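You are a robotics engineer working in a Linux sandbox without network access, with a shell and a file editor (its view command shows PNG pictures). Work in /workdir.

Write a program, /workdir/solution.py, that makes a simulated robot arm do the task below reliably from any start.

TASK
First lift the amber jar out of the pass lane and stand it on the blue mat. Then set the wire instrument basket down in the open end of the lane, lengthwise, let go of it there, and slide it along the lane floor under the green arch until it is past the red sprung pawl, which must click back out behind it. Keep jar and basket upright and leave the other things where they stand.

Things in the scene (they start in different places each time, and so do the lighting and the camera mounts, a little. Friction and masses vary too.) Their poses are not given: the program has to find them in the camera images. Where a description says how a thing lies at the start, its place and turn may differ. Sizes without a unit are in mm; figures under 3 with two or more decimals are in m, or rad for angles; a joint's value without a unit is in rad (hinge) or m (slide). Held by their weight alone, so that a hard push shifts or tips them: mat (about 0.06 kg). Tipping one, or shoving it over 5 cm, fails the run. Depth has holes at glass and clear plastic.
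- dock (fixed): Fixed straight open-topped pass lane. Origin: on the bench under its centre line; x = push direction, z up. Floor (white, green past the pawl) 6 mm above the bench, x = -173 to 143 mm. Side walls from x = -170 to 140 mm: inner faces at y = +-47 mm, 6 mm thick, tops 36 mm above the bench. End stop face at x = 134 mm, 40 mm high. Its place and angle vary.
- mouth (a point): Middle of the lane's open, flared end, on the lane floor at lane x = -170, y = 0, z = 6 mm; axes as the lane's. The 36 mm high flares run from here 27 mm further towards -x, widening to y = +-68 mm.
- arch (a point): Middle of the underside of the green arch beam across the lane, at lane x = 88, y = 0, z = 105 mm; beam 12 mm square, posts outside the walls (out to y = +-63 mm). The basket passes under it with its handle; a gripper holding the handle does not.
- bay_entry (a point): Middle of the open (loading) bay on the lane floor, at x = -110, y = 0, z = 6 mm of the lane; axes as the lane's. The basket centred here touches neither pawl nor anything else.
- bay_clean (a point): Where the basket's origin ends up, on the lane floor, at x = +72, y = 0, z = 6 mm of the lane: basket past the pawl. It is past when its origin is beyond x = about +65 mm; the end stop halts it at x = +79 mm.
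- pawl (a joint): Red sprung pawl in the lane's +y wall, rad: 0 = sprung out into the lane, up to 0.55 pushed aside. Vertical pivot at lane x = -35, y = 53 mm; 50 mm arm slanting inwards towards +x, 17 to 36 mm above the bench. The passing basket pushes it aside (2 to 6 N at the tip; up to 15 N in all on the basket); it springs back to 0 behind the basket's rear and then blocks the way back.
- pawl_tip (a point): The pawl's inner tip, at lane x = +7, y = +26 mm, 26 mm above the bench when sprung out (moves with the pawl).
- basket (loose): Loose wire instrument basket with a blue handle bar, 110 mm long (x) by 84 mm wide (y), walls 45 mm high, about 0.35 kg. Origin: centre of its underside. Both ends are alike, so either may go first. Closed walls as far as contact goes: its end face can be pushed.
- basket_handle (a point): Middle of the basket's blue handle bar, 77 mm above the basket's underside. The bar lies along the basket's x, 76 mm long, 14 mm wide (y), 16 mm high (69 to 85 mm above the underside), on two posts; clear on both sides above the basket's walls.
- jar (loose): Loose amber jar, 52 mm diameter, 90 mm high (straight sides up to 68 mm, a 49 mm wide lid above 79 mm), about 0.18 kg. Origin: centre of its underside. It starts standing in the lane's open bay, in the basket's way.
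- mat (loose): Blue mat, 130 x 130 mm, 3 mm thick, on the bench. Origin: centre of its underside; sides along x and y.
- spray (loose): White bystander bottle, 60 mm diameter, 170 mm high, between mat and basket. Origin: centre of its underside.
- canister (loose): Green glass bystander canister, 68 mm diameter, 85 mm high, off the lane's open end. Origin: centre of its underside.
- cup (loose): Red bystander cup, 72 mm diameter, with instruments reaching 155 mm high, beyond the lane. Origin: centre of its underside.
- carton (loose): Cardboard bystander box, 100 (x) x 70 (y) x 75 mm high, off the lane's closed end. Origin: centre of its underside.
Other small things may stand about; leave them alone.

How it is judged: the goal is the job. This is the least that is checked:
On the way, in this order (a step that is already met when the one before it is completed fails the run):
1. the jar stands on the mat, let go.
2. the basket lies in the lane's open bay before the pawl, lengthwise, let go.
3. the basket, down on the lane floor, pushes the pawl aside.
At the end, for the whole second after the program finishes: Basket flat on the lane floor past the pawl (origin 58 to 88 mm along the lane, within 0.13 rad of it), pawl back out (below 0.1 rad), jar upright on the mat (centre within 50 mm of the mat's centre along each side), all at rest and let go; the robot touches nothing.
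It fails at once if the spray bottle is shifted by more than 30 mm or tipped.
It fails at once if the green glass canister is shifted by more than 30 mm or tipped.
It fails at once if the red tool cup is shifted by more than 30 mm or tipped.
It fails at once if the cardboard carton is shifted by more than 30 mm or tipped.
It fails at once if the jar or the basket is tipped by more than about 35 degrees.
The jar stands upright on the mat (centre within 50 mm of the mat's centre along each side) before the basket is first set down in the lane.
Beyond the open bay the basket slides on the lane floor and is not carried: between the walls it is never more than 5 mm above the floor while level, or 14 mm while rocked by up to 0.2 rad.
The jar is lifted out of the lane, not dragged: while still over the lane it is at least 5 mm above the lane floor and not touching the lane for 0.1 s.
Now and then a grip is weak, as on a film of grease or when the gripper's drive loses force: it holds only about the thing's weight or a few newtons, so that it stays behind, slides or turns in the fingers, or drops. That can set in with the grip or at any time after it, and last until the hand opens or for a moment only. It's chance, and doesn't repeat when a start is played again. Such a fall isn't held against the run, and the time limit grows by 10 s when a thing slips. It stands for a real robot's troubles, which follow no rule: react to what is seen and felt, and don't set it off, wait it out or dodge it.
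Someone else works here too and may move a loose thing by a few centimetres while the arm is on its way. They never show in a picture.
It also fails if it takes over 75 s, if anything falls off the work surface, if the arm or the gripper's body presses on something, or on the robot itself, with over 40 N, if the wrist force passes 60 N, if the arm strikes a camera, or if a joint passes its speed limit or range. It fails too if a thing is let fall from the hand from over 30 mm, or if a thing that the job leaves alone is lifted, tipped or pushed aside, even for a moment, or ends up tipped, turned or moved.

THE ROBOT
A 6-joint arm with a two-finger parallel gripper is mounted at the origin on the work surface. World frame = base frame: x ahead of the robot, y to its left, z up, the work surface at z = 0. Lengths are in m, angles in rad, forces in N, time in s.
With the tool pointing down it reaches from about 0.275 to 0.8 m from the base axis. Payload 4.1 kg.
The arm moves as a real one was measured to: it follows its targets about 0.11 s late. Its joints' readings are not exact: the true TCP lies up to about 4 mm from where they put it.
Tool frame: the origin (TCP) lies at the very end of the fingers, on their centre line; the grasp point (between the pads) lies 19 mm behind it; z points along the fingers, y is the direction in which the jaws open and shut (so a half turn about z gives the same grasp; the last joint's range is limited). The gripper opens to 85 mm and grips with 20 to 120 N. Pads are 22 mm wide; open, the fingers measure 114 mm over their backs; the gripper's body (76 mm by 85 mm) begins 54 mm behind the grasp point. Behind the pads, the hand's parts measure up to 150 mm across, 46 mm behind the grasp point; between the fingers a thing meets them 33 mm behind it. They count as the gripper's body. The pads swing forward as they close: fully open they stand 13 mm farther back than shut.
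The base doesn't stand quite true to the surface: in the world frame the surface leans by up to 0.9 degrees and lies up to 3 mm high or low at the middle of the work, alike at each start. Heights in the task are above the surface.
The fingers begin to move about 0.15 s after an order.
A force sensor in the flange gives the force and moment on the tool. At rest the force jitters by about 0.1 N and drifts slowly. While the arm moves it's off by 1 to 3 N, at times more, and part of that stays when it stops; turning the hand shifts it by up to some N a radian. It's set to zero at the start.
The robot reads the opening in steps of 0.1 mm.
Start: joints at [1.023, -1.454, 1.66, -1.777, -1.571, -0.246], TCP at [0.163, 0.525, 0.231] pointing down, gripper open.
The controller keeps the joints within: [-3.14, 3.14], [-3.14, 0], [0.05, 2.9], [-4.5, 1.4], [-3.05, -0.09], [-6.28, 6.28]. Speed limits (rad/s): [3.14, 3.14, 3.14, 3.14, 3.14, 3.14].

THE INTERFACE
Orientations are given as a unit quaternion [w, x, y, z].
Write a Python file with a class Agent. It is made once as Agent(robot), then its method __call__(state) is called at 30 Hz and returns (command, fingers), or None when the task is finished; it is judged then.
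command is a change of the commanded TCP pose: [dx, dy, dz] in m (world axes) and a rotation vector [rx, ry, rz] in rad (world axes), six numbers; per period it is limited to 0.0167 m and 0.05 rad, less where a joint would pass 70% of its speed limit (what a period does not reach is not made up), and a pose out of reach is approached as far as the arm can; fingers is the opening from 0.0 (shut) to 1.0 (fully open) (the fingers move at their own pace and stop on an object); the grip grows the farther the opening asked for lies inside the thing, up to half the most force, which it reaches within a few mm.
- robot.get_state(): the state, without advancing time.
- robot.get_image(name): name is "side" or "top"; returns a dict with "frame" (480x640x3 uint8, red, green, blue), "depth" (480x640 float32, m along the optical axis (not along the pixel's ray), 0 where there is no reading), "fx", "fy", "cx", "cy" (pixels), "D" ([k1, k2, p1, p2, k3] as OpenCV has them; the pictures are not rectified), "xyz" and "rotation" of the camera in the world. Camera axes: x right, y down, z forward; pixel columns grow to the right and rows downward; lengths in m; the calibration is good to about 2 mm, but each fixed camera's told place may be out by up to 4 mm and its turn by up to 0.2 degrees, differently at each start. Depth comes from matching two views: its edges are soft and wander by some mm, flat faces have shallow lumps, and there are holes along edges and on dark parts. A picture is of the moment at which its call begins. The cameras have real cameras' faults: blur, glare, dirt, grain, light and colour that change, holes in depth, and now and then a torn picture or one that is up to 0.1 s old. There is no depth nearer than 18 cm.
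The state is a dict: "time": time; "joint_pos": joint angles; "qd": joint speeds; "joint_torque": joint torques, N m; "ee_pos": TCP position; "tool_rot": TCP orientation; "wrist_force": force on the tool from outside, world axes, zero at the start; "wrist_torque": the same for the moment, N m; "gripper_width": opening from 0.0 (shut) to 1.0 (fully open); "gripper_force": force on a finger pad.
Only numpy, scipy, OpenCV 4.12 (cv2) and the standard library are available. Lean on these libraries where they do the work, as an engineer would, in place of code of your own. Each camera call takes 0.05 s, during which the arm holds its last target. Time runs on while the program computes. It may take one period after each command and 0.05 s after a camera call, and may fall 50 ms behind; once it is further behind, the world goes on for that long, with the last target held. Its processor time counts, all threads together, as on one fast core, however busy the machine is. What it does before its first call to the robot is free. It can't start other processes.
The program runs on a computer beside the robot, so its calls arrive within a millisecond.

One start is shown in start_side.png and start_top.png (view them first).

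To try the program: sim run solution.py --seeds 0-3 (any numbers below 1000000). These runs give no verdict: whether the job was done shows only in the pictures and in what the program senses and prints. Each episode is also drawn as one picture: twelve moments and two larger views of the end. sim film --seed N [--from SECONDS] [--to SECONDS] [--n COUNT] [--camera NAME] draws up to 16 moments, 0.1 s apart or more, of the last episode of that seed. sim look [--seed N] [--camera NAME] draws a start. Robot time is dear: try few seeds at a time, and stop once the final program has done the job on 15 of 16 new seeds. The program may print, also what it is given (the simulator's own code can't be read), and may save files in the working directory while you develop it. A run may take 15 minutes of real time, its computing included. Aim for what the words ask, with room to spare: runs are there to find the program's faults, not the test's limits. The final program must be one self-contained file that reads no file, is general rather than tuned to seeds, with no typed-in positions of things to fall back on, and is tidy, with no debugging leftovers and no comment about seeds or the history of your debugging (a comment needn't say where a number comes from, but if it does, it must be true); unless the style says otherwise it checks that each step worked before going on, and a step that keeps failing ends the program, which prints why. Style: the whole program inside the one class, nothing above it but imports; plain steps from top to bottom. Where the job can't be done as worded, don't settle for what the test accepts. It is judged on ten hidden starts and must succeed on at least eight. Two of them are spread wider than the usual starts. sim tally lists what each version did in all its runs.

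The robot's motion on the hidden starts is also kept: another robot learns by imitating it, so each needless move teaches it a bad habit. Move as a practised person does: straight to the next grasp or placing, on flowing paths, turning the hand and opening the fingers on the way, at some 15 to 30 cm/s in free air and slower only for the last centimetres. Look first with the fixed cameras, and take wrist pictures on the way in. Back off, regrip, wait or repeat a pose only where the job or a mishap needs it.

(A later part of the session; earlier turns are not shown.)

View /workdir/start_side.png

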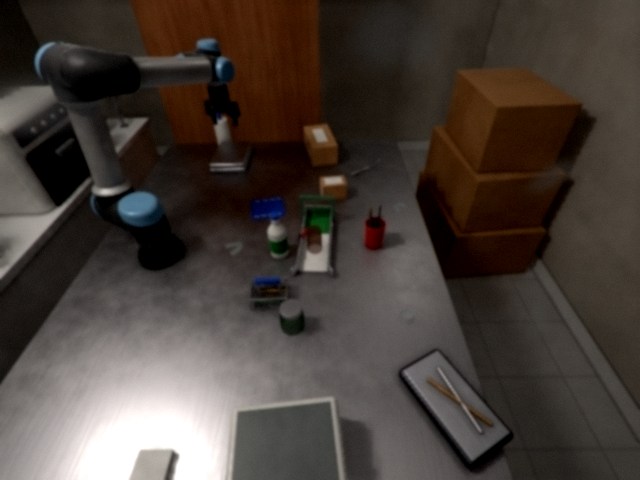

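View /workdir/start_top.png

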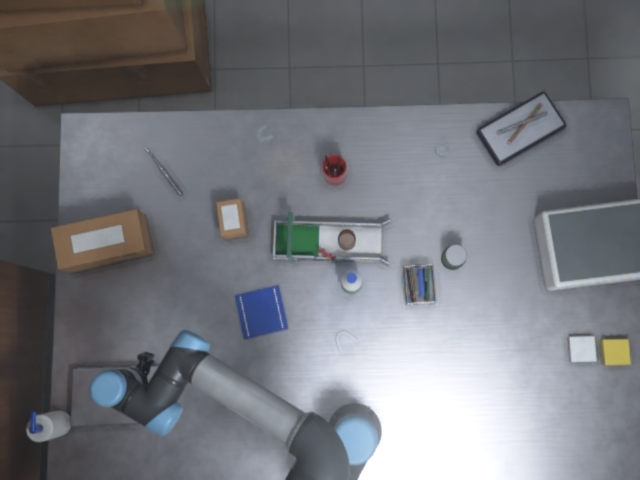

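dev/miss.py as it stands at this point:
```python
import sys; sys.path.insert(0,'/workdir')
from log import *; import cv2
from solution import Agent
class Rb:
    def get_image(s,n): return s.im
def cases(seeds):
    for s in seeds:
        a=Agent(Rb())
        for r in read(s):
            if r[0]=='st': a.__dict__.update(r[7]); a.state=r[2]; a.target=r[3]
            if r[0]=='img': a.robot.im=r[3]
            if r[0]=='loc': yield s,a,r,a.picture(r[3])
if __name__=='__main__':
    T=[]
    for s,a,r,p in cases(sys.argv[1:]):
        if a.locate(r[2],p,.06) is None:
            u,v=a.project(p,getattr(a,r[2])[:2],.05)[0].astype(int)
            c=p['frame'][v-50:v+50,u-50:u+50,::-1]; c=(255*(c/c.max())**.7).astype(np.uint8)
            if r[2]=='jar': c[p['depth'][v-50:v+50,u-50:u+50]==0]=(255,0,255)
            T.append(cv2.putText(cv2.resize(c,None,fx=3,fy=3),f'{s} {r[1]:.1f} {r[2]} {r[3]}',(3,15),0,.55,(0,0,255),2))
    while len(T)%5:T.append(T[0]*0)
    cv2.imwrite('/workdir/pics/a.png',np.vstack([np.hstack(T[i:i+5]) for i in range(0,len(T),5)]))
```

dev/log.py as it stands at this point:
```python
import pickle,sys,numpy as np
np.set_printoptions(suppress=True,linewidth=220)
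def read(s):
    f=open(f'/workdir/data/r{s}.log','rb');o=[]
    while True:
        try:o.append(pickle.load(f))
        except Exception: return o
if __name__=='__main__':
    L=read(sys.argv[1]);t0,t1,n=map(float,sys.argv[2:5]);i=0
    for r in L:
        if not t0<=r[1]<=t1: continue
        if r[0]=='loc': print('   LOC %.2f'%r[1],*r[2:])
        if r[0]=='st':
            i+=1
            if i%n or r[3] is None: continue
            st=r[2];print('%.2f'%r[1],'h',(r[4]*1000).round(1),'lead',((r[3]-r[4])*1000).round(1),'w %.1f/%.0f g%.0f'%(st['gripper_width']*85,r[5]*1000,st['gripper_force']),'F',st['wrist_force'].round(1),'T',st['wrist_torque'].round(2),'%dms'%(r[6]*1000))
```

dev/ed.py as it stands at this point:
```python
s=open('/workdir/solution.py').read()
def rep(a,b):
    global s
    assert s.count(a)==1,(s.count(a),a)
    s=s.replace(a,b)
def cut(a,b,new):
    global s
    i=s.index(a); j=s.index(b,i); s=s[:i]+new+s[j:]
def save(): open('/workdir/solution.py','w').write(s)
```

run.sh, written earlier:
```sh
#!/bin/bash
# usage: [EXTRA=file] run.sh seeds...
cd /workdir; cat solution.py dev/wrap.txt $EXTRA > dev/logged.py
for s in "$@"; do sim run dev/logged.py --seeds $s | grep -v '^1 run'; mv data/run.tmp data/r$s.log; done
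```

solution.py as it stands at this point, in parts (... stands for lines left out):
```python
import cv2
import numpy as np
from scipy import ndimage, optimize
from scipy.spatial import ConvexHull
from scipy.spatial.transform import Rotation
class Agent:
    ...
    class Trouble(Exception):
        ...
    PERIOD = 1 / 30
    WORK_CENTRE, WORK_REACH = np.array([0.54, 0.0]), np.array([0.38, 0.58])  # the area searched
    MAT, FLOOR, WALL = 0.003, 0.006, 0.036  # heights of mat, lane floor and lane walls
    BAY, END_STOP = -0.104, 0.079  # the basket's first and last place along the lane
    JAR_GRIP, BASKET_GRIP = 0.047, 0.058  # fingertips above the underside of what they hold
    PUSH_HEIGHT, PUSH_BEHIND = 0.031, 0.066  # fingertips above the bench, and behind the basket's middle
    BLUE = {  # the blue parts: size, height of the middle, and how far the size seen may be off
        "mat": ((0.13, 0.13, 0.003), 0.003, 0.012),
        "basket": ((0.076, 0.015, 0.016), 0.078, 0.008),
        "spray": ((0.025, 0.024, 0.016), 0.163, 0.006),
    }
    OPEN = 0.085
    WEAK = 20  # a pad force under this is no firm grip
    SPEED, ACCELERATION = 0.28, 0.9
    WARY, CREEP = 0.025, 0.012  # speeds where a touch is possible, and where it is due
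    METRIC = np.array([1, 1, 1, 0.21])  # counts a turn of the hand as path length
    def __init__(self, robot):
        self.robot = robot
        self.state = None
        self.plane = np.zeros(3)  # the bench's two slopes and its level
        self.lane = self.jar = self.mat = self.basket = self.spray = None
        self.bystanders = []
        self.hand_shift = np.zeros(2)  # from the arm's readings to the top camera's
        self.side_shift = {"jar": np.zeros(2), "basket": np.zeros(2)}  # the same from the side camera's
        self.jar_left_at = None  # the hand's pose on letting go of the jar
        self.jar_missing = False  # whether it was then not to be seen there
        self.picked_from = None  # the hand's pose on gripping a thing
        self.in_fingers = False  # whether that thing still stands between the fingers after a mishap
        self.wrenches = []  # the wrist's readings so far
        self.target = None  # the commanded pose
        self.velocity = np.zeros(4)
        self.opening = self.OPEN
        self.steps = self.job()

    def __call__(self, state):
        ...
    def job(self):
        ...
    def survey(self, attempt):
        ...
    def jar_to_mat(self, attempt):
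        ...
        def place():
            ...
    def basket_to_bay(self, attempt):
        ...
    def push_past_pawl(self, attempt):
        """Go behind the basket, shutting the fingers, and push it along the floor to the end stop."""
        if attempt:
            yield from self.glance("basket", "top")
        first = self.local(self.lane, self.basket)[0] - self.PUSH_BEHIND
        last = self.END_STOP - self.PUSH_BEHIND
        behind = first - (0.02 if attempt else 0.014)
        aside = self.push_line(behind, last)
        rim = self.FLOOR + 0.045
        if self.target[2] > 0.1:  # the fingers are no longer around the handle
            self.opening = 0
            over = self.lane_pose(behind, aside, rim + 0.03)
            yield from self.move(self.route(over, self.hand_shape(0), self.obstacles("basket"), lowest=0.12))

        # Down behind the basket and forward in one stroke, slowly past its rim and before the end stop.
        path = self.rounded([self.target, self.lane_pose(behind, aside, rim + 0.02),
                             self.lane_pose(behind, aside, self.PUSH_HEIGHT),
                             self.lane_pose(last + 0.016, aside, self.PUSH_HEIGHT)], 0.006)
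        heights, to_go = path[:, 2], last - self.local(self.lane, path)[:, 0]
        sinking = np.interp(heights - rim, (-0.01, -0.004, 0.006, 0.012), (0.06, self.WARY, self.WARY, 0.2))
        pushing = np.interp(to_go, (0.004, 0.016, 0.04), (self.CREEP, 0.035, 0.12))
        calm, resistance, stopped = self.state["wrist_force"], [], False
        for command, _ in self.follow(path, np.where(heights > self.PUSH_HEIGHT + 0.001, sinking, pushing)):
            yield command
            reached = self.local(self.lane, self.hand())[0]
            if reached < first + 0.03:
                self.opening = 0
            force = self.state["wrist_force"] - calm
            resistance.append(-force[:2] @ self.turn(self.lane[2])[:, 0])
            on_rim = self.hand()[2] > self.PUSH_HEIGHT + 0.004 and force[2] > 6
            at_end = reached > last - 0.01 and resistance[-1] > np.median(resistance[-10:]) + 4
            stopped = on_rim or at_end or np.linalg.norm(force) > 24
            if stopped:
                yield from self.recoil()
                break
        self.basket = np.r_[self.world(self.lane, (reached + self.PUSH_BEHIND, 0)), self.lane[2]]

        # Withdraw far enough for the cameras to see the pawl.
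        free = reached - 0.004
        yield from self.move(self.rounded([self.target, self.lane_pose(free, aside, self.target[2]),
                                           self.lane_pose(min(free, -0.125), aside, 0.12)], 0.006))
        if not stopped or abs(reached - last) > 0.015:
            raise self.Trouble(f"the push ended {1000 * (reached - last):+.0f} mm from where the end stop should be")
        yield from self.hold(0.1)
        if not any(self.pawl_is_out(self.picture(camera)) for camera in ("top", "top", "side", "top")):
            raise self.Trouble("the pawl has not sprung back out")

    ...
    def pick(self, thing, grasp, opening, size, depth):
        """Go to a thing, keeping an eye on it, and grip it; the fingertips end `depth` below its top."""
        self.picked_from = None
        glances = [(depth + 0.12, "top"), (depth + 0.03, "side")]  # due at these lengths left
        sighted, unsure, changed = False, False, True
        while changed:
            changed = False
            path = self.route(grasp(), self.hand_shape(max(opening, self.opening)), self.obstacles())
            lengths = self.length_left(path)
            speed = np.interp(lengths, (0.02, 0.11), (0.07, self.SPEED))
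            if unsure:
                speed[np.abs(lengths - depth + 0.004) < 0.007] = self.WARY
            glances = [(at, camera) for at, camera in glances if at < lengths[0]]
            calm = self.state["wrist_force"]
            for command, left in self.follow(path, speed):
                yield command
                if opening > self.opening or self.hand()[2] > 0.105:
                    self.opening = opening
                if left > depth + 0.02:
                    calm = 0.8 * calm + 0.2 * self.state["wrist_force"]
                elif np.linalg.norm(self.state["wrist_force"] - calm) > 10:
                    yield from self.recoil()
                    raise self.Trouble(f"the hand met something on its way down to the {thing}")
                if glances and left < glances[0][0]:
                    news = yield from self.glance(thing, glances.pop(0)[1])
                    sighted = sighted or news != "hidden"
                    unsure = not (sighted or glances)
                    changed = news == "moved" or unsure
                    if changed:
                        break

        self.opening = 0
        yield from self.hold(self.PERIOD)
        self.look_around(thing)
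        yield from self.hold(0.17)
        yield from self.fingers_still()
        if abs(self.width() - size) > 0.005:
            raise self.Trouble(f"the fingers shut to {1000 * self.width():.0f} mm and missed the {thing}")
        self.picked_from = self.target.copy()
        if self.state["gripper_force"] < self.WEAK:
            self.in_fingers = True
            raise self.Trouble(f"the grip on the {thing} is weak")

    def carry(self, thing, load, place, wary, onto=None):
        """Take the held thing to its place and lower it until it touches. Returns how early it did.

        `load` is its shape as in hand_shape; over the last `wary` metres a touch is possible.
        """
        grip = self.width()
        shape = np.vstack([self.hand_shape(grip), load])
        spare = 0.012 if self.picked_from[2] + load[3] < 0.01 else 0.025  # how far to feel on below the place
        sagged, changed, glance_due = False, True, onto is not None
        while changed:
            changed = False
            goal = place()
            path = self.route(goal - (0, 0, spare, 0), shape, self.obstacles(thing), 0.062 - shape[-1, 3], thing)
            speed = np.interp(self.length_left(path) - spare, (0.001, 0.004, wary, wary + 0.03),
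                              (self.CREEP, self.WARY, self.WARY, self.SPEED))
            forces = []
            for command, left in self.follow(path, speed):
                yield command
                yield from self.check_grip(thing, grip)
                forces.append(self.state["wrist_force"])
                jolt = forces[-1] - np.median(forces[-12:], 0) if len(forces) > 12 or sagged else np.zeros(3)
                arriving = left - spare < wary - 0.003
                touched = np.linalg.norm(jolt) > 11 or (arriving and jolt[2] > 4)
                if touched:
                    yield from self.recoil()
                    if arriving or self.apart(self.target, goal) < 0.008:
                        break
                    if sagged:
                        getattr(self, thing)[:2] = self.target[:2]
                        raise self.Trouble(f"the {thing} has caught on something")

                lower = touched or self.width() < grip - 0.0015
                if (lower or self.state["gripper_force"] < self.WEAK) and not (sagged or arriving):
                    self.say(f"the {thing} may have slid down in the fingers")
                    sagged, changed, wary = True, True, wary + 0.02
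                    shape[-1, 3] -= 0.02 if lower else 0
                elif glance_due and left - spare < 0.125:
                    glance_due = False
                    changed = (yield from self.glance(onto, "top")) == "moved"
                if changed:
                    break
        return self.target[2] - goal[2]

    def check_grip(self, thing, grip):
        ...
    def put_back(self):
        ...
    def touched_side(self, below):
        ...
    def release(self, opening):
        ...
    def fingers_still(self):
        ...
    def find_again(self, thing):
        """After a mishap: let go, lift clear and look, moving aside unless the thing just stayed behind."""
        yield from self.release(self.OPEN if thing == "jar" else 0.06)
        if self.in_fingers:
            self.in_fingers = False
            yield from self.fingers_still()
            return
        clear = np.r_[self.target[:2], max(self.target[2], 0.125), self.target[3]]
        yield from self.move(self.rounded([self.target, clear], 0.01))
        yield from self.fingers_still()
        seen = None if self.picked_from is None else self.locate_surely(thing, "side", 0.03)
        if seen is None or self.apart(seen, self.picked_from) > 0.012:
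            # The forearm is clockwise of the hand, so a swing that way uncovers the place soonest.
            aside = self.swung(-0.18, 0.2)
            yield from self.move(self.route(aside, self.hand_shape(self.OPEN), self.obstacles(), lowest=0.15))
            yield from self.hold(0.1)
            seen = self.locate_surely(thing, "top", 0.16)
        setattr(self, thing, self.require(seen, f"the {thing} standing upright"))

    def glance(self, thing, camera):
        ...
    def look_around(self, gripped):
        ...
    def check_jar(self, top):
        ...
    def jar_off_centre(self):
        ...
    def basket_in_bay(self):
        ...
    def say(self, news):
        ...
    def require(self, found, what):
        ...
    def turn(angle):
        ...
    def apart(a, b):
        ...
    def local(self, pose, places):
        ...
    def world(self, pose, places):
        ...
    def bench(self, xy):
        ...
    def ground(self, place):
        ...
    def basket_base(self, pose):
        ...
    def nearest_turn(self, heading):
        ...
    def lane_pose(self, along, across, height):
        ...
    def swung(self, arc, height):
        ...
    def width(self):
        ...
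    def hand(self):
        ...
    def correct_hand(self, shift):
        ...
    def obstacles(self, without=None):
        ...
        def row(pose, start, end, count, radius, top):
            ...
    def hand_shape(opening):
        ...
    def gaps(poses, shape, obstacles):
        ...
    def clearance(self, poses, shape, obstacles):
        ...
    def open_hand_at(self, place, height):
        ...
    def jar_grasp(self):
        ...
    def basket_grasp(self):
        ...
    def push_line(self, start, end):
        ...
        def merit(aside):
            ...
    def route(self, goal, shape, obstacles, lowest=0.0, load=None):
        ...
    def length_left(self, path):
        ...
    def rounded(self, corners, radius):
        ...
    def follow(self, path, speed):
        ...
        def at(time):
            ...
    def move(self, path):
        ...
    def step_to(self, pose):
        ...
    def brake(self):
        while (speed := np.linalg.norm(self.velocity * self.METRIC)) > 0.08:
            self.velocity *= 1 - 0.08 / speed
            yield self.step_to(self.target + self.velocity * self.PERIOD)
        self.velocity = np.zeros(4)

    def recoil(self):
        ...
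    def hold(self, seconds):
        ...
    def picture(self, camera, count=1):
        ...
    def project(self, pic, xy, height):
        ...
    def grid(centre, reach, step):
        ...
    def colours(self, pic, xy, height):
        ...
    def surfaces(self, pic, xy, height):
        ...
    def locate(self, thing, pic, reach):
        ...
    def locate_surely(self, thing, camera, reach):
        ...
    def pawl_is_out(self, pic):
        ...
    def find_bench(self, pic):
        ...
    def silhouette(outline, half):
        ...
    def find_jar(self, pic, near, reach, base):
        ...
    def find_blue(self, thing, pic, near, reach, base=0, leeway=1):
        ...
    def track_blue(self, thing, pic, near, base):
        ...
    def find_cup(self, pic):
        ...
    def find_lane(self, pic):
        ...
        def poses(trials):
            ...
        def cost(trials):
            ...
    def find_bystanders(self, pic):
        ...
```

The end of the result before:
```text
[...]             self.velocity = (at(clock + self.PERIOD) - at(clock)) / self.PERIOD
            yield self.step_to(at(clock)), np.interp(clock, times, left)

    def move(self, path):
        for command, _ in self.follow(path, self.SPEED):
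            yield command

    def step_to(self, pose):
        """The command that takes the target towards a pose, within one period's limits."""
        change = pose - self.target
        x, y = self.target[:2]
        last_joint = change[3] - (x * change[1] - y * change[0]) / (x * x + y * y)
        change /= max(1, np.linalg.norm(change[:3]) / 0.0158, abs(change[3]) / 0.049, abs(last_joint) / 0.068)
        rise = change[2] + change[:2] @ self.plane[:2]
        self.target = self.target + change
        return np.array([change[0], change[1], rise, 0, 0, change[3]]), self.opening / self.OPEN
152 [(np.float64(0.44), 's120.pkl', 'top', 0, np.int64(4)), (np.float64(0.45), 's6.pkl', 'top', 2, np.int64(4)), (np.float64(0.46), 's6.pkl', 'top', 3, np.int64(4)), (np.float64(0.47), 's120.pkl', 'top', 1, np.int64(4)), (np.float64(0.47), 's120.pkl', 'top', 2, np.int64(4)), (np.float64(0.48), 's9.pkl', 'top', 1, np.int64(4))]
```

```bash
cd /workdir/dev; cat > mc.py <<'E'
from miss import *
rg=np.random.default_rng(0);U=rg.uniform;res=[]
def box(a,pose,h,p): return np.linalg.norm(np.maximum(np.abs(a.local(pose,p))-h,0))
while len(res)<400:
    a=Agent(None);a.lane=np.r_[U(.46,.7),U(-.17,.17),1.57+U(-.35,.35)];sg=rg.choice([-1,1])
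    a.mat=np.r_[U(.28,.56),sg*U(.1,.42),U(-.3,.3)];a.basket=np.r_[U(.28,.56),-sg*U(.08,.42),U(0,3.14)];a.spray=np.r_[U(.35,.48),U(-.05,.06),0]
    a.jar=a.world(a.lane,(U(-.14,-.015),U(-.015,.012)))
    a.bystanders=[np.r_[U(.74,.83),U(-.07,.14),.044,.16],np.r_[U(.52,.68),U(-.45,-.33),.036,.1],np.r_[U(.56,.72),U(.29,.43),.06,.09]]
    c=np.r_[a.world(a.lane,(-.027,0)),a.lane[2]];O=[(a.mat,.075),(a.basket,.062),(a.spray,.03)]+[(b,b[2]) for b in a.bystanders]
    if any(box(a,c,(.17,.071),p)<r+.01 for p,r in O) or any(a.apart(p,q)<r+t+.015 for i,(p,r) in enumerate(O) for q,t in O[:i]): continue
    a.target=np.r_[.163,.525,.225,1.27];row=[]
    def go(goal,shape,plan,chk,*k):
        p=a.route(goal,shape,plan,*k);a.target=goal;row.extend([a.clearance(p,shape,chk).min(),a.length_left(p)[0],p[:,2].max()]);return p
    go(a.jar_grasp(),a.hand_shape(.085),a.obstacles(),a.obstacles('jar'))
    go(a.open_hand_at(a.mat,.05),np.vstack([a.hand_shape(.05),(0,0,.03,-.047)]),a.obstacles('jar'),a.obstacles('jar'),.109,'jar');a.jar=a.mat[:2]
    go(a.basket_grasp(),a.hand_shape(.06),a.obstacles(),a.obstacles('basket')[:-1])
    p=go(a.lane_pose(a.BAY,0,.064),np.vstack([a.hand_shape(.013),(.055,.042,.002,-.058)]),a.obstacles('basket'),a.obstacles('basket'),.12,'basket')
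    al,ac=a.local(a.lane,p).T;row.append(np.where((abs(ac)<.053)&(al<.15),al,-1).max());res.append(row)
R=np.array(res)*1000
print('clear,len,top x4, furthest over lane');print(np.percentile(R,[0,1,5,50,80,95,100],0).round())
E
OMP_NUM_THREADS=1 python3 mc.py
```

```text
clear,len,top x4, furthest over lane
[[  16.  624.  225.   18.  254.  109.   11.  349.  121.    6.  285.  120. -104.]
 [  18.  659.  225.   18.  272.  109.   16.  425.  121.   13.  290.  120. -104.]
 [  20.  685.  225.   20.  302.  109.   20.  500.  121.   18.  340.  120. -104.]
 [  24.  824.  225.   28.  481.  109.   23.  703.  142.   27.  546.  120.  -87.]
 [  26.  912.  225.   68.  596.  189.   25.  797.  195.   64.  738.  253.  -76.]
 [  42.  966.  225.  102.  718.  189.   35.  883.  195.   98.  842.  253.  -72.]
 [  66. 1076.  225.  162.  869.  189.   62. 1008.  195.  125. 1023.  253.  -56.]]
```

```bash
cd /workdir
mk(){ (cat dev/inj.txt; echo "$1") > dev/x.txt; EXTRA=dev/x.txt dev/run.sh $2 | grep -v -e drawn -e shift; }
mk "DROP={'jar':lambda s:s.picked_from is None and s.state['time']>1,'basket':lambda s:True};EXTRA=.0012;HOLD=.5;CAL=(0,.009)" 102
mk "MOVE={'basket':(.008,.027)};BLIND=True" 103
mk "DROP={'basket':lambda s:s.apart(s.hand(),s.lane_pose(s.BAY,0,0))<.095};EXTRA=.02;HOLD=.3" 107
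```

```text
seed 102: ran (26.86 s, 0.11 s of it while the program computed)
  peaks (forces smoothed over 0.04 s; joint_speed as a share of its limit): {'wrist_N': 9.85, 'joint_speed': 0.21}; upsets: ['mat was moved 26 mm at 1.5 s']
  printed:
    inject drop jar 4.1
    4.6 s: jar_to_mat failed: the grip on the jar went weak
    touch jar early 0.7 t 8.5
    inject drop basket 12.6
    13.4 s: basket_to_bay failed: the grip on the basket went weak
    14.3 s: the basket has moved by 16 mm
    touch basket early 30.8 t 18.1
    18.1 s: the basket met the top of a wall; moving it over
    touch basket early 0.8 t 20.1
    Done: the jar is on the mat, the basket is past the pawl and the pawl is back out.
seed 103: ran (24.28 s, 0.17 s of it while the program computed)
  peaks (forces smoothed over 0.04 s; joint_speed as a share of its limit): {'wrist_N': 26.31, 'joint_speed': 0.25}; upsets: ['mat was moved 18 mm at 1.4 s']
  printed:
    touch jar early -0.5 t 8.0
    11.4 s: basket_to_bay failed: the hand met something on its way down to the basket
    touch basket early 0.7 t 18.3
    Done: the jar is on the mat, the basket is past the pawl and the pawl is back out.
seed 107: ran (22.64 s, 0.16 s of it while the program computed)
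  peaks (forces smoothed over 0.04 s; joint_speed as a share of its limit): {'wrist_N': 14.66, 'joint_speed': 0.27}
  printed:
    touch jar early 1.1 t 7.6
    inject drop basket 12.7
    12.8 s: the basket may have slid down in the fingers
    13.4 s: basket_to_bay failed: the basket slipped out of the fingers
    Done: the jar is on the mat, the basket is past the pawl and the pawl is back out.
```

```bash
cd /workdir/dev; python3 log.py 102 13.3 15 9999; python3 - <<'E'
from ed import *
i=s.index("        self.opening = 0\n        yield from self.hold(self.PERIOD)\n        self.look_around"); j=s.index("    def carry(")
tail=s[i:j]
rep(tail,"")
rep('''        """Go to a thing, keeping an eye on it, and grip it; the fingertips end `depth` below its top."""
        self.picked_from = None
''','''        """Grip a thing that is `size` wide, with the fingertips `depth` below its top."""
        self.picked_from = None
        if not self.in_fingers:
            yield from self.reach_for(thing, grasp, opening, depth)
        self.in_fingers = False
'''+tail+'''    def reach_for(self, thing, grasp, opening, depth):
        """Bring the open fingers around a thing, keeping an eye on it on the way."""
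''')
rep('''        yield from self.release(self.OPEN if thing == "jar" else 0.06)
        if self.in_fingers:
            self.in_fingers = False
            yield from self.fingers_still()
            return
''','''        if self.in_fingers:
            yield from self.release(self.width() + 0.025)
            yield from self.fingers_still()
            return
        yield from self.release(self.OPEN if thing == "jar" else 0.06)
''')
save()
E
cd ..; mk(){ (cat dev/inj.txt; echo "$1") > dev/x.txt; EXTRA=dev/x.txt dev/run.sh $2 | grep -v -e drawn -e shift; }
mk "DROP={'jar':lambda s:s.picked_from is not None,'basket':lambda s:s.picked_from is not None};EXTRA=.0012;HOLD=.4" 113
mk "DROP={'basket':lambda s:s.apart(s.hand(),s.lane_pose(s.BAY,0,0))<.14};EXTRA=.02;HOLD=.3" 107; sim film --seed 107 --from 12.5 --to 22 --n 12 --camera side
```

```text
   LOC 14.32 basket side [16. -2.  0.] 0.008 0.081
   LOC 14.32 basket side [16. -2.  0.] 0.008 0.081
seed 113: ran (25.27 s, 0.16 s of it while the program computed)
  peaks (forces smoothed over 0.04 s; joint_speed as a share of its limit): {'wrist_N': 18.05, 'joint_speed': 0.32}
  printed:
    inject drop jar 4.8
    5.5 s: jar_to_mat failed: the grip on the jar went weak
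    touch jar early 0.1 t 10.0
    inject drop basket 14.0
    14.6 s: basket_to_bay failed: the grip on the basket went weak
    touch basket early 0.8 t 18.7
    Done: the jar is on the mat, the basket is past the pawl and the pawl is back out.
seed 107: ran (26.71 s, 0.24 s of it while the program computed)
  peaks (forces smoothed over 0.04 s; joint_speed as a share of its limit): {'wrist_N': 14.64, 'joint_speed': 0.27}
  printed:
    touch jar early 1.1 t 7.7
    inject drop basket 12.6
    12.8 s: the basket may have slid down in the fingers
    13.3 s: basket_to_bay failed: the basket slipped out of the fingers
    touch basket early 0.0 t 19.7
    Done: the jar is on the mat, the basket is past the pawl and the pawl is back out.
picture: /workdir/pics/part_0_107.png
```

View /workdir/pics/part_0_107.png

```bash
cd /workdir; python3 dev/log.py 113 4.7 6.6 2; sed -n '/-- seeing/,$p' solution.py
```

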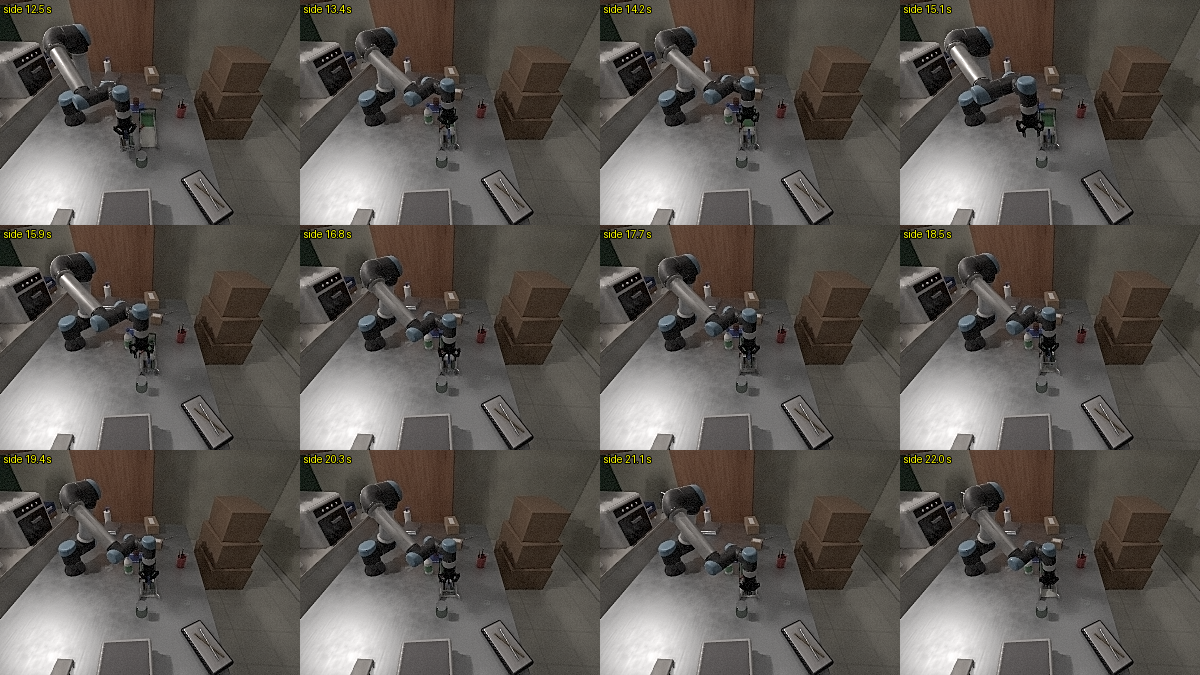

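```text
4.76 h [ 595.  -210.1   53.2 1608.4] lead [-0.1  0.1 -0.2  0. ] w 49.6/0 g64 F [ 1.7 -2.3  4. ] T [-0.35 -0.52  0.02] 0ms
4.83 h [ 595.1 -210.2   53.4 1608.4] lead [-0.2  0.2  0.6 -0. ] w 49.6/0 g65 F [-0.5  0.3  4. ] T [-0.06 -0.05  0.02] 8ms
4.89 h [ 595.  -210.1   53.5 1608.4] lead [-0.2  0.1  4.1 -0. ] w 49.6/0 g64 F [-0.3  0.4 -0.3] T [-0.05 -0.09  0.03] 0ms
4.96 h [ 594.7 -209.9   54.3 1608.4] lead [ 0.2 -0.1 11.2  0. ] w 49.6/0 g64 F [-0.4  0.5 -3.6] T [ 0.01 -0.02  0.01] 0ms
5.03 h [ 594.5 -209.8   58.2 1608.4] lead [-0.1  0.  -2.9 -0. ] w 50.8/0 g13 F [-0.2  0.7 -3.4] T [-0.    0.    0.03] 0ms
5.09 h [ 595.1 -210.1   63.3 1608.4] lead [-0.6  0.3 -5.1 -0.1] w 50.8/0 g12 F [-0.4  0.5  4.8] T [-0.08 -0.18  0.03] 0ms
5.16 h [ 594.7 -209.9   60.2 1608.4] lead [-0.2  0.1 -2.  -0. ] w 50.8/0 g12 F [-1.2  0.9 -2.3] T [0.03 0.02 0.03] 0ms
5.22 h [ 594.4 -209.7   58.5 1608.4] lead [ 0.2 -0.1 -1.1  0. ] w 50.8/0 g12 F [-0.9  0.9 -2. ] T [ 0.01 -0.    0.04] 0ms
5.29 h [ 594.4 -209.7   57.9 1608.4] lead [ 0.2 -0.2 -1.8  0. ] w 50.8/0 g12 F [-0.8  0.5 -1.5] T [ 0.01 -0.05  0.03] 0ms
5.36 h [ 594.5 -209.8   57.1 1608.4] lead [ 0.3 -0.2 -2.7  0. ] w 50.8/0 g12 F [-1.2  0.9 -1.8] T [-0.   -0.06  0.05] 0ms
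5.42 h [ 594.6 -209.8   55.9 1608.4] lead [ 0.2 -0.2 -2.4  0. ] w 49.9/0 g49 F [-0.8  0.6 -1.4] T [-0.   -0.06  0.03] 0ms
5.49 h [ 594.6 -209.9   54.6 1608.4] lead [ 0.2 -0.1 -1.6  0. ] w 49.6/0 g67 F [-1.3 -0.  -1.7] T [ 0.   -0.04 -0.  ] 0ms
5.56 h [ 594.7 -209.9   53.5 1608.4] lead [ 0.2 -0.1 -0.5 -0. ] w 49.6/75 g67 F [-2.2  1.1  2.6] T [0.16 0.14 0.03] 0ms
5.62 h [ 594.9 -210.1   53.4 1608.4] lead [-0.1  0.1 -0.4 -0. ] w 49.6/75 g67 F [-2.   1.3  5.4] T [0.1  0.31 0.04] 0ms
5.69 h [ 595.  -210.1   53.4 1608.4] lead [-0.1  0.1 -0.4 -0. ] w 50.9/75 g11 F [-1.3  1.3 -1. ] T [-0.03 -0.04  0.03] 0ms
5.76 h [ 594.9 -210.    53.1 1608.4] lead [ 0.  -0.  -0.1 -0. ] w 60.2/75 g0 F [-1.1  0.5  0.2] T [-0.   -0.03  0.03] 0ms
5.83 h [ 594.9 -210.    53.  1608.4] lead [ 0. -0. -0. -0.] w 69.6/75 g0 F [-1.   0.6  0.5] T [-0.02 -0.05  0.02] 0ms
5.89 h [ 594.9 -210.    53.  1608.4] lead [-0.  0. -0. -0.] w 74.6/75 g0 F [-1.4  0.5  0.6] T [-0.   -0.04  0.02] 0ms
5.96 h [ 594.9 -210.    53.  1608.4] lead [-0.  0. -0. -0.] w 74.6/0 g0 F [-1.3  0.2  0.3] T [-0.01 -0.05  0.03] 0ms
   LOC 5.99 mat top [-0.2  2.7 -5.8] 0.466 0.053
   LOC 5.99 basket top [ 0.1 -0.   2.3] 0.294 0.053
6.08 h [ 594.9 -210.    53.  1608.4] lead [ 0.  0. -0.  0.] w 74.6/0 g0 F [-0.9  0.6  0.5] T [-0.01 -0.04  0.03] 0ms
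6.14 h [ 594.9 -210.    53.  1608.4] lead [-0.  0. -0. -0.] w 71.1/0 g0 F [-1.   0.3  0.4] T [-0.01 -0.05  0.01] 0ms
6.21 h [ 594.9 -210.    53.  1608.4] lead [-0.  0. -0. -0.] w 61.9/0 g0 F [-1.1  0.9  0.6] T [-0.   -0.04  0.03] 0ms
6.28 h [ 594.9 -210.    53.  1608.4] lead [ 0.  0. -0. -0.] w 52.0/0 g0 F [-1.3  0.5  0.5] T [-0.01 -0.04  0.03] 0ms
6.34 h [ 595.1 -210.2   53.4 1608.4] lead [-0.2  0.1 -0.4 -0. ] w 49.6/0 g65 F [-1.2  0.3  4.2] T [-0.06 -0.09  0.02] 0ms
6.41 h [ 595.1 -210.2   53.4 1608.4] lead [-0.2  0.2  1.6  0. ] w 49.6/0 g65 F [-0.9  0.2  4.2] T [-0.05 -0.11  0.01] 0ms
6.47 h [ 594.8 -210.    53.7 1608.4] lead [ 0.  -0.   7.3 -0. ] w 49.6/0 g64 F [-1.7  0.8 -2.3] T [ 0.01 -0.01  0.01] 0ms
6.54 h [ 594.6 -209.8   55.8 1608.4] lead [ 0.3 -0.1 15.3  0. ] w 49.6/0 g64 F [-1.1  1.3 -3.9] T [-0.    0.    0.04] 0ms
    # ------------------------------------------------------------------ seeing

    def picture(self, camera, count=1):
        """A picture, or several merged against grain and holes."""
        shots = [self.robot.get_image(camera) for _ in range(count)]
        pic = dict(shots[0], camera=camera)
        if count > 1:
            pic["frame"] = sum(s["frame"].astype(np.float32) for s in shots) / count
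            readings = sum((s["depth"] > 0).astype(np.float32) for s in shots)
            pic["depth"] = sum(s["depth"] for s in shots) / np.maximum(readings, 1)
        pic["axes"] = Rotation.from_quat(pic["rotation"], scalar_first=True).as_matrix()
        return pic

    def project(self, pic, xy, height):
        """Pixels and depths of places at a height above the bench."""
        p = (np.concatenate([xy, (self.bench(xy) + height)[..., None]], -1) - pic["xyz"]) @ pic["axes"]
        x, y = p[..., 0] / p[..., 2], p[..., 1] / p[..., 2]
        k1, k2, p1, p2, k3 = pic["D"]
        r2 = x * x + y * y
        gain = 1 + r2 * (k1 + r2 * (k2 + r2 * k3)) + 2 * (p1 * y + p2 * x)
        u, v = (x * gain + p2 * r2) * pic["fx"] + pic["cx"], (y * gain + p1 * r2) * pic["fy"] + pic["cy"]
        return np.stack([u, v], -1).astype(np.float32), p[..., 2]

    @staticmethod
    def grid(centre, reach, step):
        nx, ny = np.round(np.broadcast_to(reach, 2) / step).astype(int)
        return np.dstack(np.meshgrid(np.arange(-nx, nx + 1), np.arange(-ny, ny + 1))) * step + centre[:2]

    def colours(self, pic, xy, height):
        """Red, green and blue at a grid of places, balanced so that the bench is grey."""
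        around = self.project(pic, self.grid(xy.mean((0, 1)), 0.2, 0.02), 0)[0]
        grey = np.median(cv2.remap(pic["frame"], around, None, cv2.INTER_LINEAR), (0, 1)) + 10
        rgb = cv2.remap(pic["frame"], self.project(pic, xy, height)[0], None, cv2.INTER_CUBIC)
        return cv2.split((rgb * (grey.mean() / grey)).astype(np.float32))

    def surfaces(self, pic, xy, height):
        """Place and height of what the camera's rays through a grid of places hit; NaN in holes."""
        pixels, expected = self.project(pic, xy, height)
        depth = cv2.remap(pic["depth"], pixels, None, cv2.INTER_NEAREST)
        share = np.where(depth > 0, depth / expected, np.nan)
        eye = pic["xyz"]
        hit = eye[:2] + (xy - eye[:2]) * share[..., None]
        return hit, eye[2] + (self.bench(xy) + height - eye[2]) * share - self.bench(hit)

    def locate(self, thing, pic, reach):
        """The pose of jar, basket or mat near where it last was, or None."""
        near = getattr(self, thing).copy()
        base = self.ground(near)
        shift = self.side_shift[thing] if pic["camera"] == "side" else 0
        near[:2] -= shift
        if thing == "jar":
            seen = self.find_jar(pic, near, reach, base)
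        else:
            base = base if thing == "basket" else 0
            seen = self.find_blue(thing, pic, near, reach, base)
            if seen is None:
                seen = self.track_blue(thing, pic, near, base)
        if seen is not None:
            seen[:2] += shift
        return seen

    def locate_surely(self, thing, camera, reach):
        """A pose on which two pictures agree, or None."""
        sightings = []
        for _ in range(4):
            seen = self.locate(thing, self.picture(camera), reach)
            if seen is not None:
                if any(self.apart(seen, earlier) < 0.004 for earlier in sightings):
                    return seen
                sightings.append(seen)
        return None

    def pawl_is_out(self, pic):
        """Whether the pawl's red shows where its inner end stands when sprung out."""
        tip = np.linspace((-0.008, 0.036), (0.004, 0.028), 8)
        red, green, _ = self.colours(pic, self.world(self.lane, [tip, tip * (1, -1) - (0.01, 0)]), 0.032)
        pawl, bare_floor = ((red - green) / (red + 20)).mean(1)
        return pawl > max(bare_floor, 0) + 0.06

    def find_bench(self, pic):
        """Slopes and level of the bench as one camera sees it."""
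        xy, height = self.surfaces(pic, self.grid(self.WORK_CENTRE, (0.3, 0.5), 0.008), 0)
        keep = near = np.abs(height) < 0.03
        terms = np.dstack([xy - self.WORK_CENTRE, np.ones_like(height)])
        for _ in range(4):
            plane = np.linalg.lstsq(terms[keep], height[keep], rcond=None)[0]
            error = height - terms @ plane
            keep = near & (np.abs(error) < 2.5 * error[keep].std())
        return self.plane + plane

    @staticmethod
    def silhouette(outline, half):
        """A square template, 2 * half + 1 pixels wide, filled within the points' convex hull."""
        side = 2 * half + 1
        fine = np.zeros((8 * side, 8 * side), np.uint8)
        cv2.fillConvexPoly(fine, cv2.convexHull(np.int32(np.round(8 * outline + 4 * side - 0.5))), 255)
        return np.float32(cv2.resize(fine, (side, side), interpolation=cv2.INTER_AREA)) / 255

    def find_jar(self, pic, near, reach, base):
        """Match the jar's outline to the hole it leaves in the depth. Its place, or None."""
        rim = np.array([self.turn(a)[:, 0] for a in np.linspace(0, 2 * np.pi, 24, endpoint=False)])
        place = near[:2]
        for span, step in ((reach, 0.003), (0.006, 0.0003)):
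            outline = np.vstack([self.project(pic, place + r * rim, base + h)[0]
                                 for r, h in ((0.026, 0), (0.026, 0.068), (0.0245, 0.09))])
            outline -= self.project(pic, place, base + 0.045)[0]
            inside = self.silhouette(outline, 25)
            around = cv2.dilate(inside, np.ones((5, 5))) - inside
            xy = self.grid(place, span, step)
            pixels = self.project(pic, xy, base + 0.045)[0]
            (u0, v0), (u1, v1) = np.maximum(pixels.min((0, 1)) - 30, 0).astype(int), pixels.max((0, 1)).astype(int) + 30
            holes = (pic["depth"][v0:v1, u0:u1] == 0).astype(np.float32)
            match = cv2.filter2D(holes, -1, inside / inside.sum() - around / around.sum())
            match = cv2.GaussianBlur(match, (0, 0), 0.8)
            match = cv2.remap(match, pixels - np.float32([u0, v0]), None, cv2.INTER_CUBIC)
            place = xy.reshape(-1, 2)[match.argmax()]
        return place if match.max() > 0.58 else None

    def find_blue(self, thing, pic, near, reach, base=0, leeway=1):
        """Pose of the blue patch that best fits the whole of a thing's blue part, or None."""
        size, height, slack = self.BLUE[thing]
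        height += base
        xy = self.grid(near, reach + 0.7 * size[0], 0.002)
        red, green, blue = self.colours(pic, xy, height)
        blueness = cv2.GaussianBlur(blue - np.maximum(red, green), (0, 0), 1)
        labels, _ = ndimage.label(blueness > max(4, 0.2 * blueness.max()))
        best, least = None, leeway
        for label, box in enumerate(ndimage.find_objects(labels), 1):
            patch = labels[box] == label
            if patch.sum() * 0.002 ** 2 < 0.5 * size[0] * size[1]:
                continue
            patch &= blueness[box] > 0.5 * np.percentile(blueness[box][patch], 90)
            patch = cv2.morphologyEx(np.pad(patch, 4).astype(np.uint8), cv2.MORPH_CLOSE, np.ones((7, 7)))
            pieces, _ = ndimage.label(patch[4:-4, 4:-4])
            points = xy[box][pieces == np.bincount(pieces[pieces > 0]).argmax()]
            if len(points) < 20:
                continue
            # A slanting view draws the block's height and the blur out along the line of sight.
            slant = (points.mean(0) - pic["xyz"][:2]) / (pic["xyz"][2] - height)
            smear = np.outer(slant, slant) * (size[2] ** 2 / 12 + 0.003 ** 2)
            spread, axes = np.linalg.eigh(np.cov(points.T) - smear)
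            seen_size = np.sqrt(12 * np.maximum(spread[::-1], 0))
            misfit = np.abs(seen_size - size[:2]).max() / (slack + 0.003 * np.linalg.norm(slant))
            hidden = np.mean(self.surfaces(pic, points[None, :30000], height)[1] > height + 0.06) > 0.15
            if misfit < least and not hidden:
                heading = np.arctan2(axes[1, 1], axes[0, 1])
                if thing == "mat":  # a square has no long axis
                    heading = np.radians(cv2.minAreaRect(np.float32(1000 * points))[2])
                best, least = np.r_[points.mean(0), heading], misfit
        return best

    def track_blue(self, thing, pic, near, base):
        """For a partly hidden thing: the pose nearest its last one that agrees with the picture, or None."""
        size, height, _ = self.BLUE[thing]
        height += base
        xy = self.grid(near, 0.06 + 0.7 * size[0], 0.002)
        red, green, blue = self.colours(pic, xy, height)
        level = self.surfaces(pic, xy, height)[1]
        other_blue = level > 0.2  # the caps of the arm and of the spray bottle
        if self.spray is not None:
            cap = self.project(pic, self.spray[:2], self.BLUE["spray"][1])[0]
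            other_blue |= np.linalg.norm(self.project(pic, xy, height)[0] - cap, axis=-1) < 7.5
        light = cv2.GaussianBlur(np.maximum(green, blue), (0, 0), 1)
        dark = 0.2 * np.median(light) + 3
        blueness = cv2.GaussianBlur(blue - np.maximum(red, 1.5 * green - 0.5 * red), (0, 0), 1)
        blueness *= ~other_blue / (light + 2 * dark)
        area = size[0] * size[1] / 0.002 ** 2
        full = np.sort(blueness, axis=None)[-int(0.15 * area)]
        if full < 0.06:
            return None
        labels, _ = ndimage.label(blueness > 0.5 * full)
        other_blue |= (labels > 0) & (np.bincount(labels.ravel())[labels] > 5 * area)
        covered = cv2.dilate(cv2.medianBlur(np.uint8(level > height + 0.035), 3), np.ones((5, 5))) > 0
        unknown = other_blue | (light < dark) | ((labels == 0) & (covered | np.isnan(level)))
        evidence = np.float32(np.clip(3 * blueness / full - 1.1, -0.5, 1) * ~unknown)

        slant = (near[:2] - pic["xyz"][:2]) / (pic["xyz"][2] - height)
        corners = np.array([(1, 1), (1, -1), (-1, -1), (-1, 1)]) * size[:2] / 2
        distance = np.linalg.norm(xy - near[:2], axis=-1)
        best, most, unmoved = None, 0.2, -1
        for turned in np.linspace(-0.36, 0.36, 7):
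            outline = np.vstack([corners @ self.turn(near[2] + turned).T + up * size[2] * slant for up in (-0.5, 0.5)])
            half = int(np.abs(outline).max() / 0.002) + 2
            inside = self.silhouette(outline / 0.002, half)
            score = cv2.filter2D(evidence, -1, inside / inside.sum()) - 0.8 * distance - 0.1 * abs(turned)
            score[distance > 0.06] = 0
            unmoved = max(unmoved, score[distance < 0.005].max())
            if score.max() > most:
                best, most = np.r_[xy.reshape(-1, 2)[score.argmax()], near[2] + turned], score.max()
        convincing = 0.1 if thing == "basket" else 0.015
        return near if best is not None and most < unmoved + convincing else best

    def find_cup(self, pic):
        """A cylinder around the red cup and its instruments, which hardly show in the depth."""
        xy = self.grid(self.WORK_CENTRE, self.WORK_REACH, 0.004)
        red, green, blue = self.colours(pic, xy, 0.06)
        redness = cv2.blur(np.maximum(red - green - 2 * np.abs(green - blue), 0), (19, 19))
        return np.r_[xy.reshape(-1, 2)[redness.argmax()], 0.044, 0.16]

    def find_lane(self, pic):
        """The lane's pose and the jar's place in it, or None."""
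        # The green floor and the jar give a rough pose.
        xy = self.grid(self.WORK_CENTRE, self.WORK_REACH, 0.004)
        red, green, blue = self.colours(pic, xy, self.FLOOR)
        greenness = green - np.maximum(red, blue)
        broad = cv2.blur(greenness, (21, 21))
        close = np.linalg.norm(xy - xy.reshape(-1, 2)[broad.argmax()], axis=-1) < 0.1
        clean = xy[close & (greenness >= 0.4 * broad.max())].mean(0)
        jar = self.find_jar(pic, clean, 0.24, self.FLOOR)
        if jar is None:
            return None
        heading = np.arctan2(*(clean - jar)[::-1])

        # The wall tops are thin bright lines in any light, the pawl a red one.
        xy = self.grid(clean - self.turn(heading) @ (0.1, 0), 0.24, 0.0015)
        red, green, blue = self.colours(pic, xy, self.WALL)
        ridges = -ndimage.gaussian_laplace(np.log(np.maximum(red + green + blue, 0) + 30), 1.6)
        ridges = np.tanh(ridges / np.percentile(np.abs(ridges), 97))
        redness = cv2.GaussianBlur(red - green, (0, 0), 2)
        redness = np.clip(redness / max(np.percentile(redness, 99), 5), 0, 1)
        tops = np.vstack([np.linspace((0.137, -0.045), (0.137, 0.045), 20)]
                         + [np.linspace((-0.168, 0.05 * s), (0.135, 0.05 * s), 45) for s in (-1, 1)]
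                         + [np.linspace((-0.173, 0.052 * s), (-0.195, 0.068 * s), 10) for s in (-1, 1)])
        pawl = np.linspace((-0.025, 0.0465), (0.004, 0.028), 6)

        def poses(trials):
            along, across, swing = np.atleast_2d(trials).T
            angle = heading + swing / 150
            middle = clean + np.c_[along, across] / 1000 @ self.turn(heading).T
            return np.c_[middle - 0.072 * np.c_[np.cos(angle), np.sin(angle)], angle]

        def cost(trials):
            x, y, angle = poses(trials).T[..., None]
            total = 0
            for image, line, weight in ((ridges, tops, 1), (redness, pawl, 0.15)):
                at = (x + 1j * y + np.exp(1j * angle) * (line @ (1, 1j)) - xy[0, 0] @ (1, 1j)) / 0.0015
                total = total - weight * ndimage.map_coordinates(image, [at.imag, at.real], order=1).mean(1)
            return total

        trials = np.mgrid[-24:25:6, -8:17:2, -40:41:2].reshape(3, -1).T.astype(float)
        rough = trials[cost(trials).argmin()]
        fit = optimize.minimize(lambda trial: cost(trial)[0], rough, method="Nelder-Mead",
                                options={"initial_simplex": rough + np.eye(4, 3), "xatol": 0.05})
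        return (poses(fit.x)[0], jar) if fit.fun < -0.5 else None

    def find_bystanders(self, pic):
        """Upright cylinders (x, y, radius, top) around whatever else stands about."""
        xy = self.grid(self.WORK_CENTRE, self.WORK_REACH, 0.004)
        hit, height = self.surfaces(pic, xy, 0.08)
        tall = height > 0.045
        tall &= (np.abs(self.local(self.lane, xy) + (0.02, 0)) > (0.17, 0.066)).any(-1)
        tall &= (np.abs(self.local(self.basket, xy)) > (0.06, 0.047)).any(-1)
        labels, count = ndimage.label(ndimage.binary_opening(ndimage.binary_closing(tall), iterations=2))
        found = []
        for label in range(1, count + 1):
            patch = (labels == label) & np.isfinite(height)
            if patch.sum() < 20 or np.median(height[patch]) > 0.19:  # a speck, or the arm
                continue
            middle, radius = cv2.minEnclosingCircle(hit[patch].astype(np.float32))
            if self.spray is None or np.linalg.norm(self.spray[:2] - middle) > 0.03:
                top = np.percentile(height[patch], 90) + 0.01
                found.append(np.r_[middle, radius + 0.002, 0.175 if top > 0.125 else top])
        return found
```

```bash
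cd /workdir/dev; python3 - <<'E'
from ed import *
rep('''        yield from self.recoil()
        yield from self.hold(0.1)
        hanging''','''        self.velocity = np.zeros(4)
        yield self.step_to(0.6 * self.hand() + 0.4 * self.target)  # about where the rising arm can stop
        yield from self.hold(0.13)
        hanging''')
rep("red, green, _ = self.colours(pic, self.world(self.lane","red, green, blue = self.colours(pic, self.world(self.lane")
rep("((red - green) / (red + 20)).mean(1)","((red - green - np.maximum(green - blue, 0)) / (red + 20)).mean(1)")
rep("max(bare_floor, 0) + 0.06","max(bare_floor, 0) + 0.05")
rep('''            (u0, v0), (u1, v1) = np.maximum(pixels.min((0, 1)) - 30, 0).astype(int), pixels.max((0, 1)).astype(int) + 30
''','''            u0, v0 = np.maximum(pixels.min((0, 1)) - 30, 0).astype(int)
            u1, v1 = pixels.max((0, 1)).astype(int) + 30
''')
rep('''        def poses(trials):
''','''        def poses(trials):  # a trial shifts the rough pose and swings it, all in mm
''')
rep("# whether it was then not to be seen there","# whether its place on the mat was then seen empty")
save()
E
cat > t8.py <<'E'
from miss import *; import time,glob
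cv2.setNumThreads(1);o=[]
for f in glob.glob('../data/r*.log'):
    s=f[9:-4]
    if s=='2': continue
    L=read(s);a=Agent(Rb());a.__dict__.update([r for r in L if r[0]=='st'][-1][7]);r=[r for r in L if r[0]=='img'][-1];a.robot.im=r[3];p=a.picture(r[2])
    tip=np.linspace((-0.008,0.036),(0.004,0.028),8);R,G,B=a.colours(p,a.world(a.lane,[tip,tip*(1,-1)-(.01,0)]),.032)
    o.append((s,r[2],((R-G-np.maximum(G-B,0))/(R+20)).mean(1).astype(float).round(2).tolist()))
print(o)
xy=a.grid(a.mat,.15,.002);t=time.process_time()
for i in range(10): a.project(p,xy,0)
t1=time.process_time();P=np.dstack([xy,xy[...,0]*0+2]).reshape(-1,3)
for i in range(10): cv2.projectPoints(P,np.zeros(3),np.zeros(3),np.eye(3),p['D'])
print((t1-t)*100,(time.process_time()-t1)*100)
E
OMP_NUM_THREADS=1 python3 t8.py
```

```text
[('7', 'top', [0.4, 0.01]), ('123', 'top', [0.36, 0.0]), ('6', 'top', [0.45, -0.06]), ('9', 'top', [0.37, -0.02]), ('1', 'top', [0.16, -0.0]), ('5', 'top', [0.42, -0.08]), ('116', 'top', [0.37, -0.01]), ('108', 'top', [0.25, -0.03]), ('4', 'top', [0.41, -0.06]), ('113', 'top', [0.44, -0.04]), ('8', 'top', [0.4, -0.01]), ('11', 'top', [0.3, 0.03]), ('102', 'top', [0.37, 0.01]), ('110', 'top', [0.38, 0.03]), ('129', 'top', [0.32, -0.05]), ('104', 'top', [0.3, 0.0]), ('0', 'top', [0.46, -0.02]), ('111', 'top', [0.32, -0.08]), ('103', 'top', [0.33, -0.03]), ('107', 'top', [0.35, -0.05]), ('3', 'top', [0.44, -0.05]), ('122', 'top', [0.51, 0.05]), ('10', 'top', [0.47, -0.01])]
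1.2102005000000027 5.805247699999994
```

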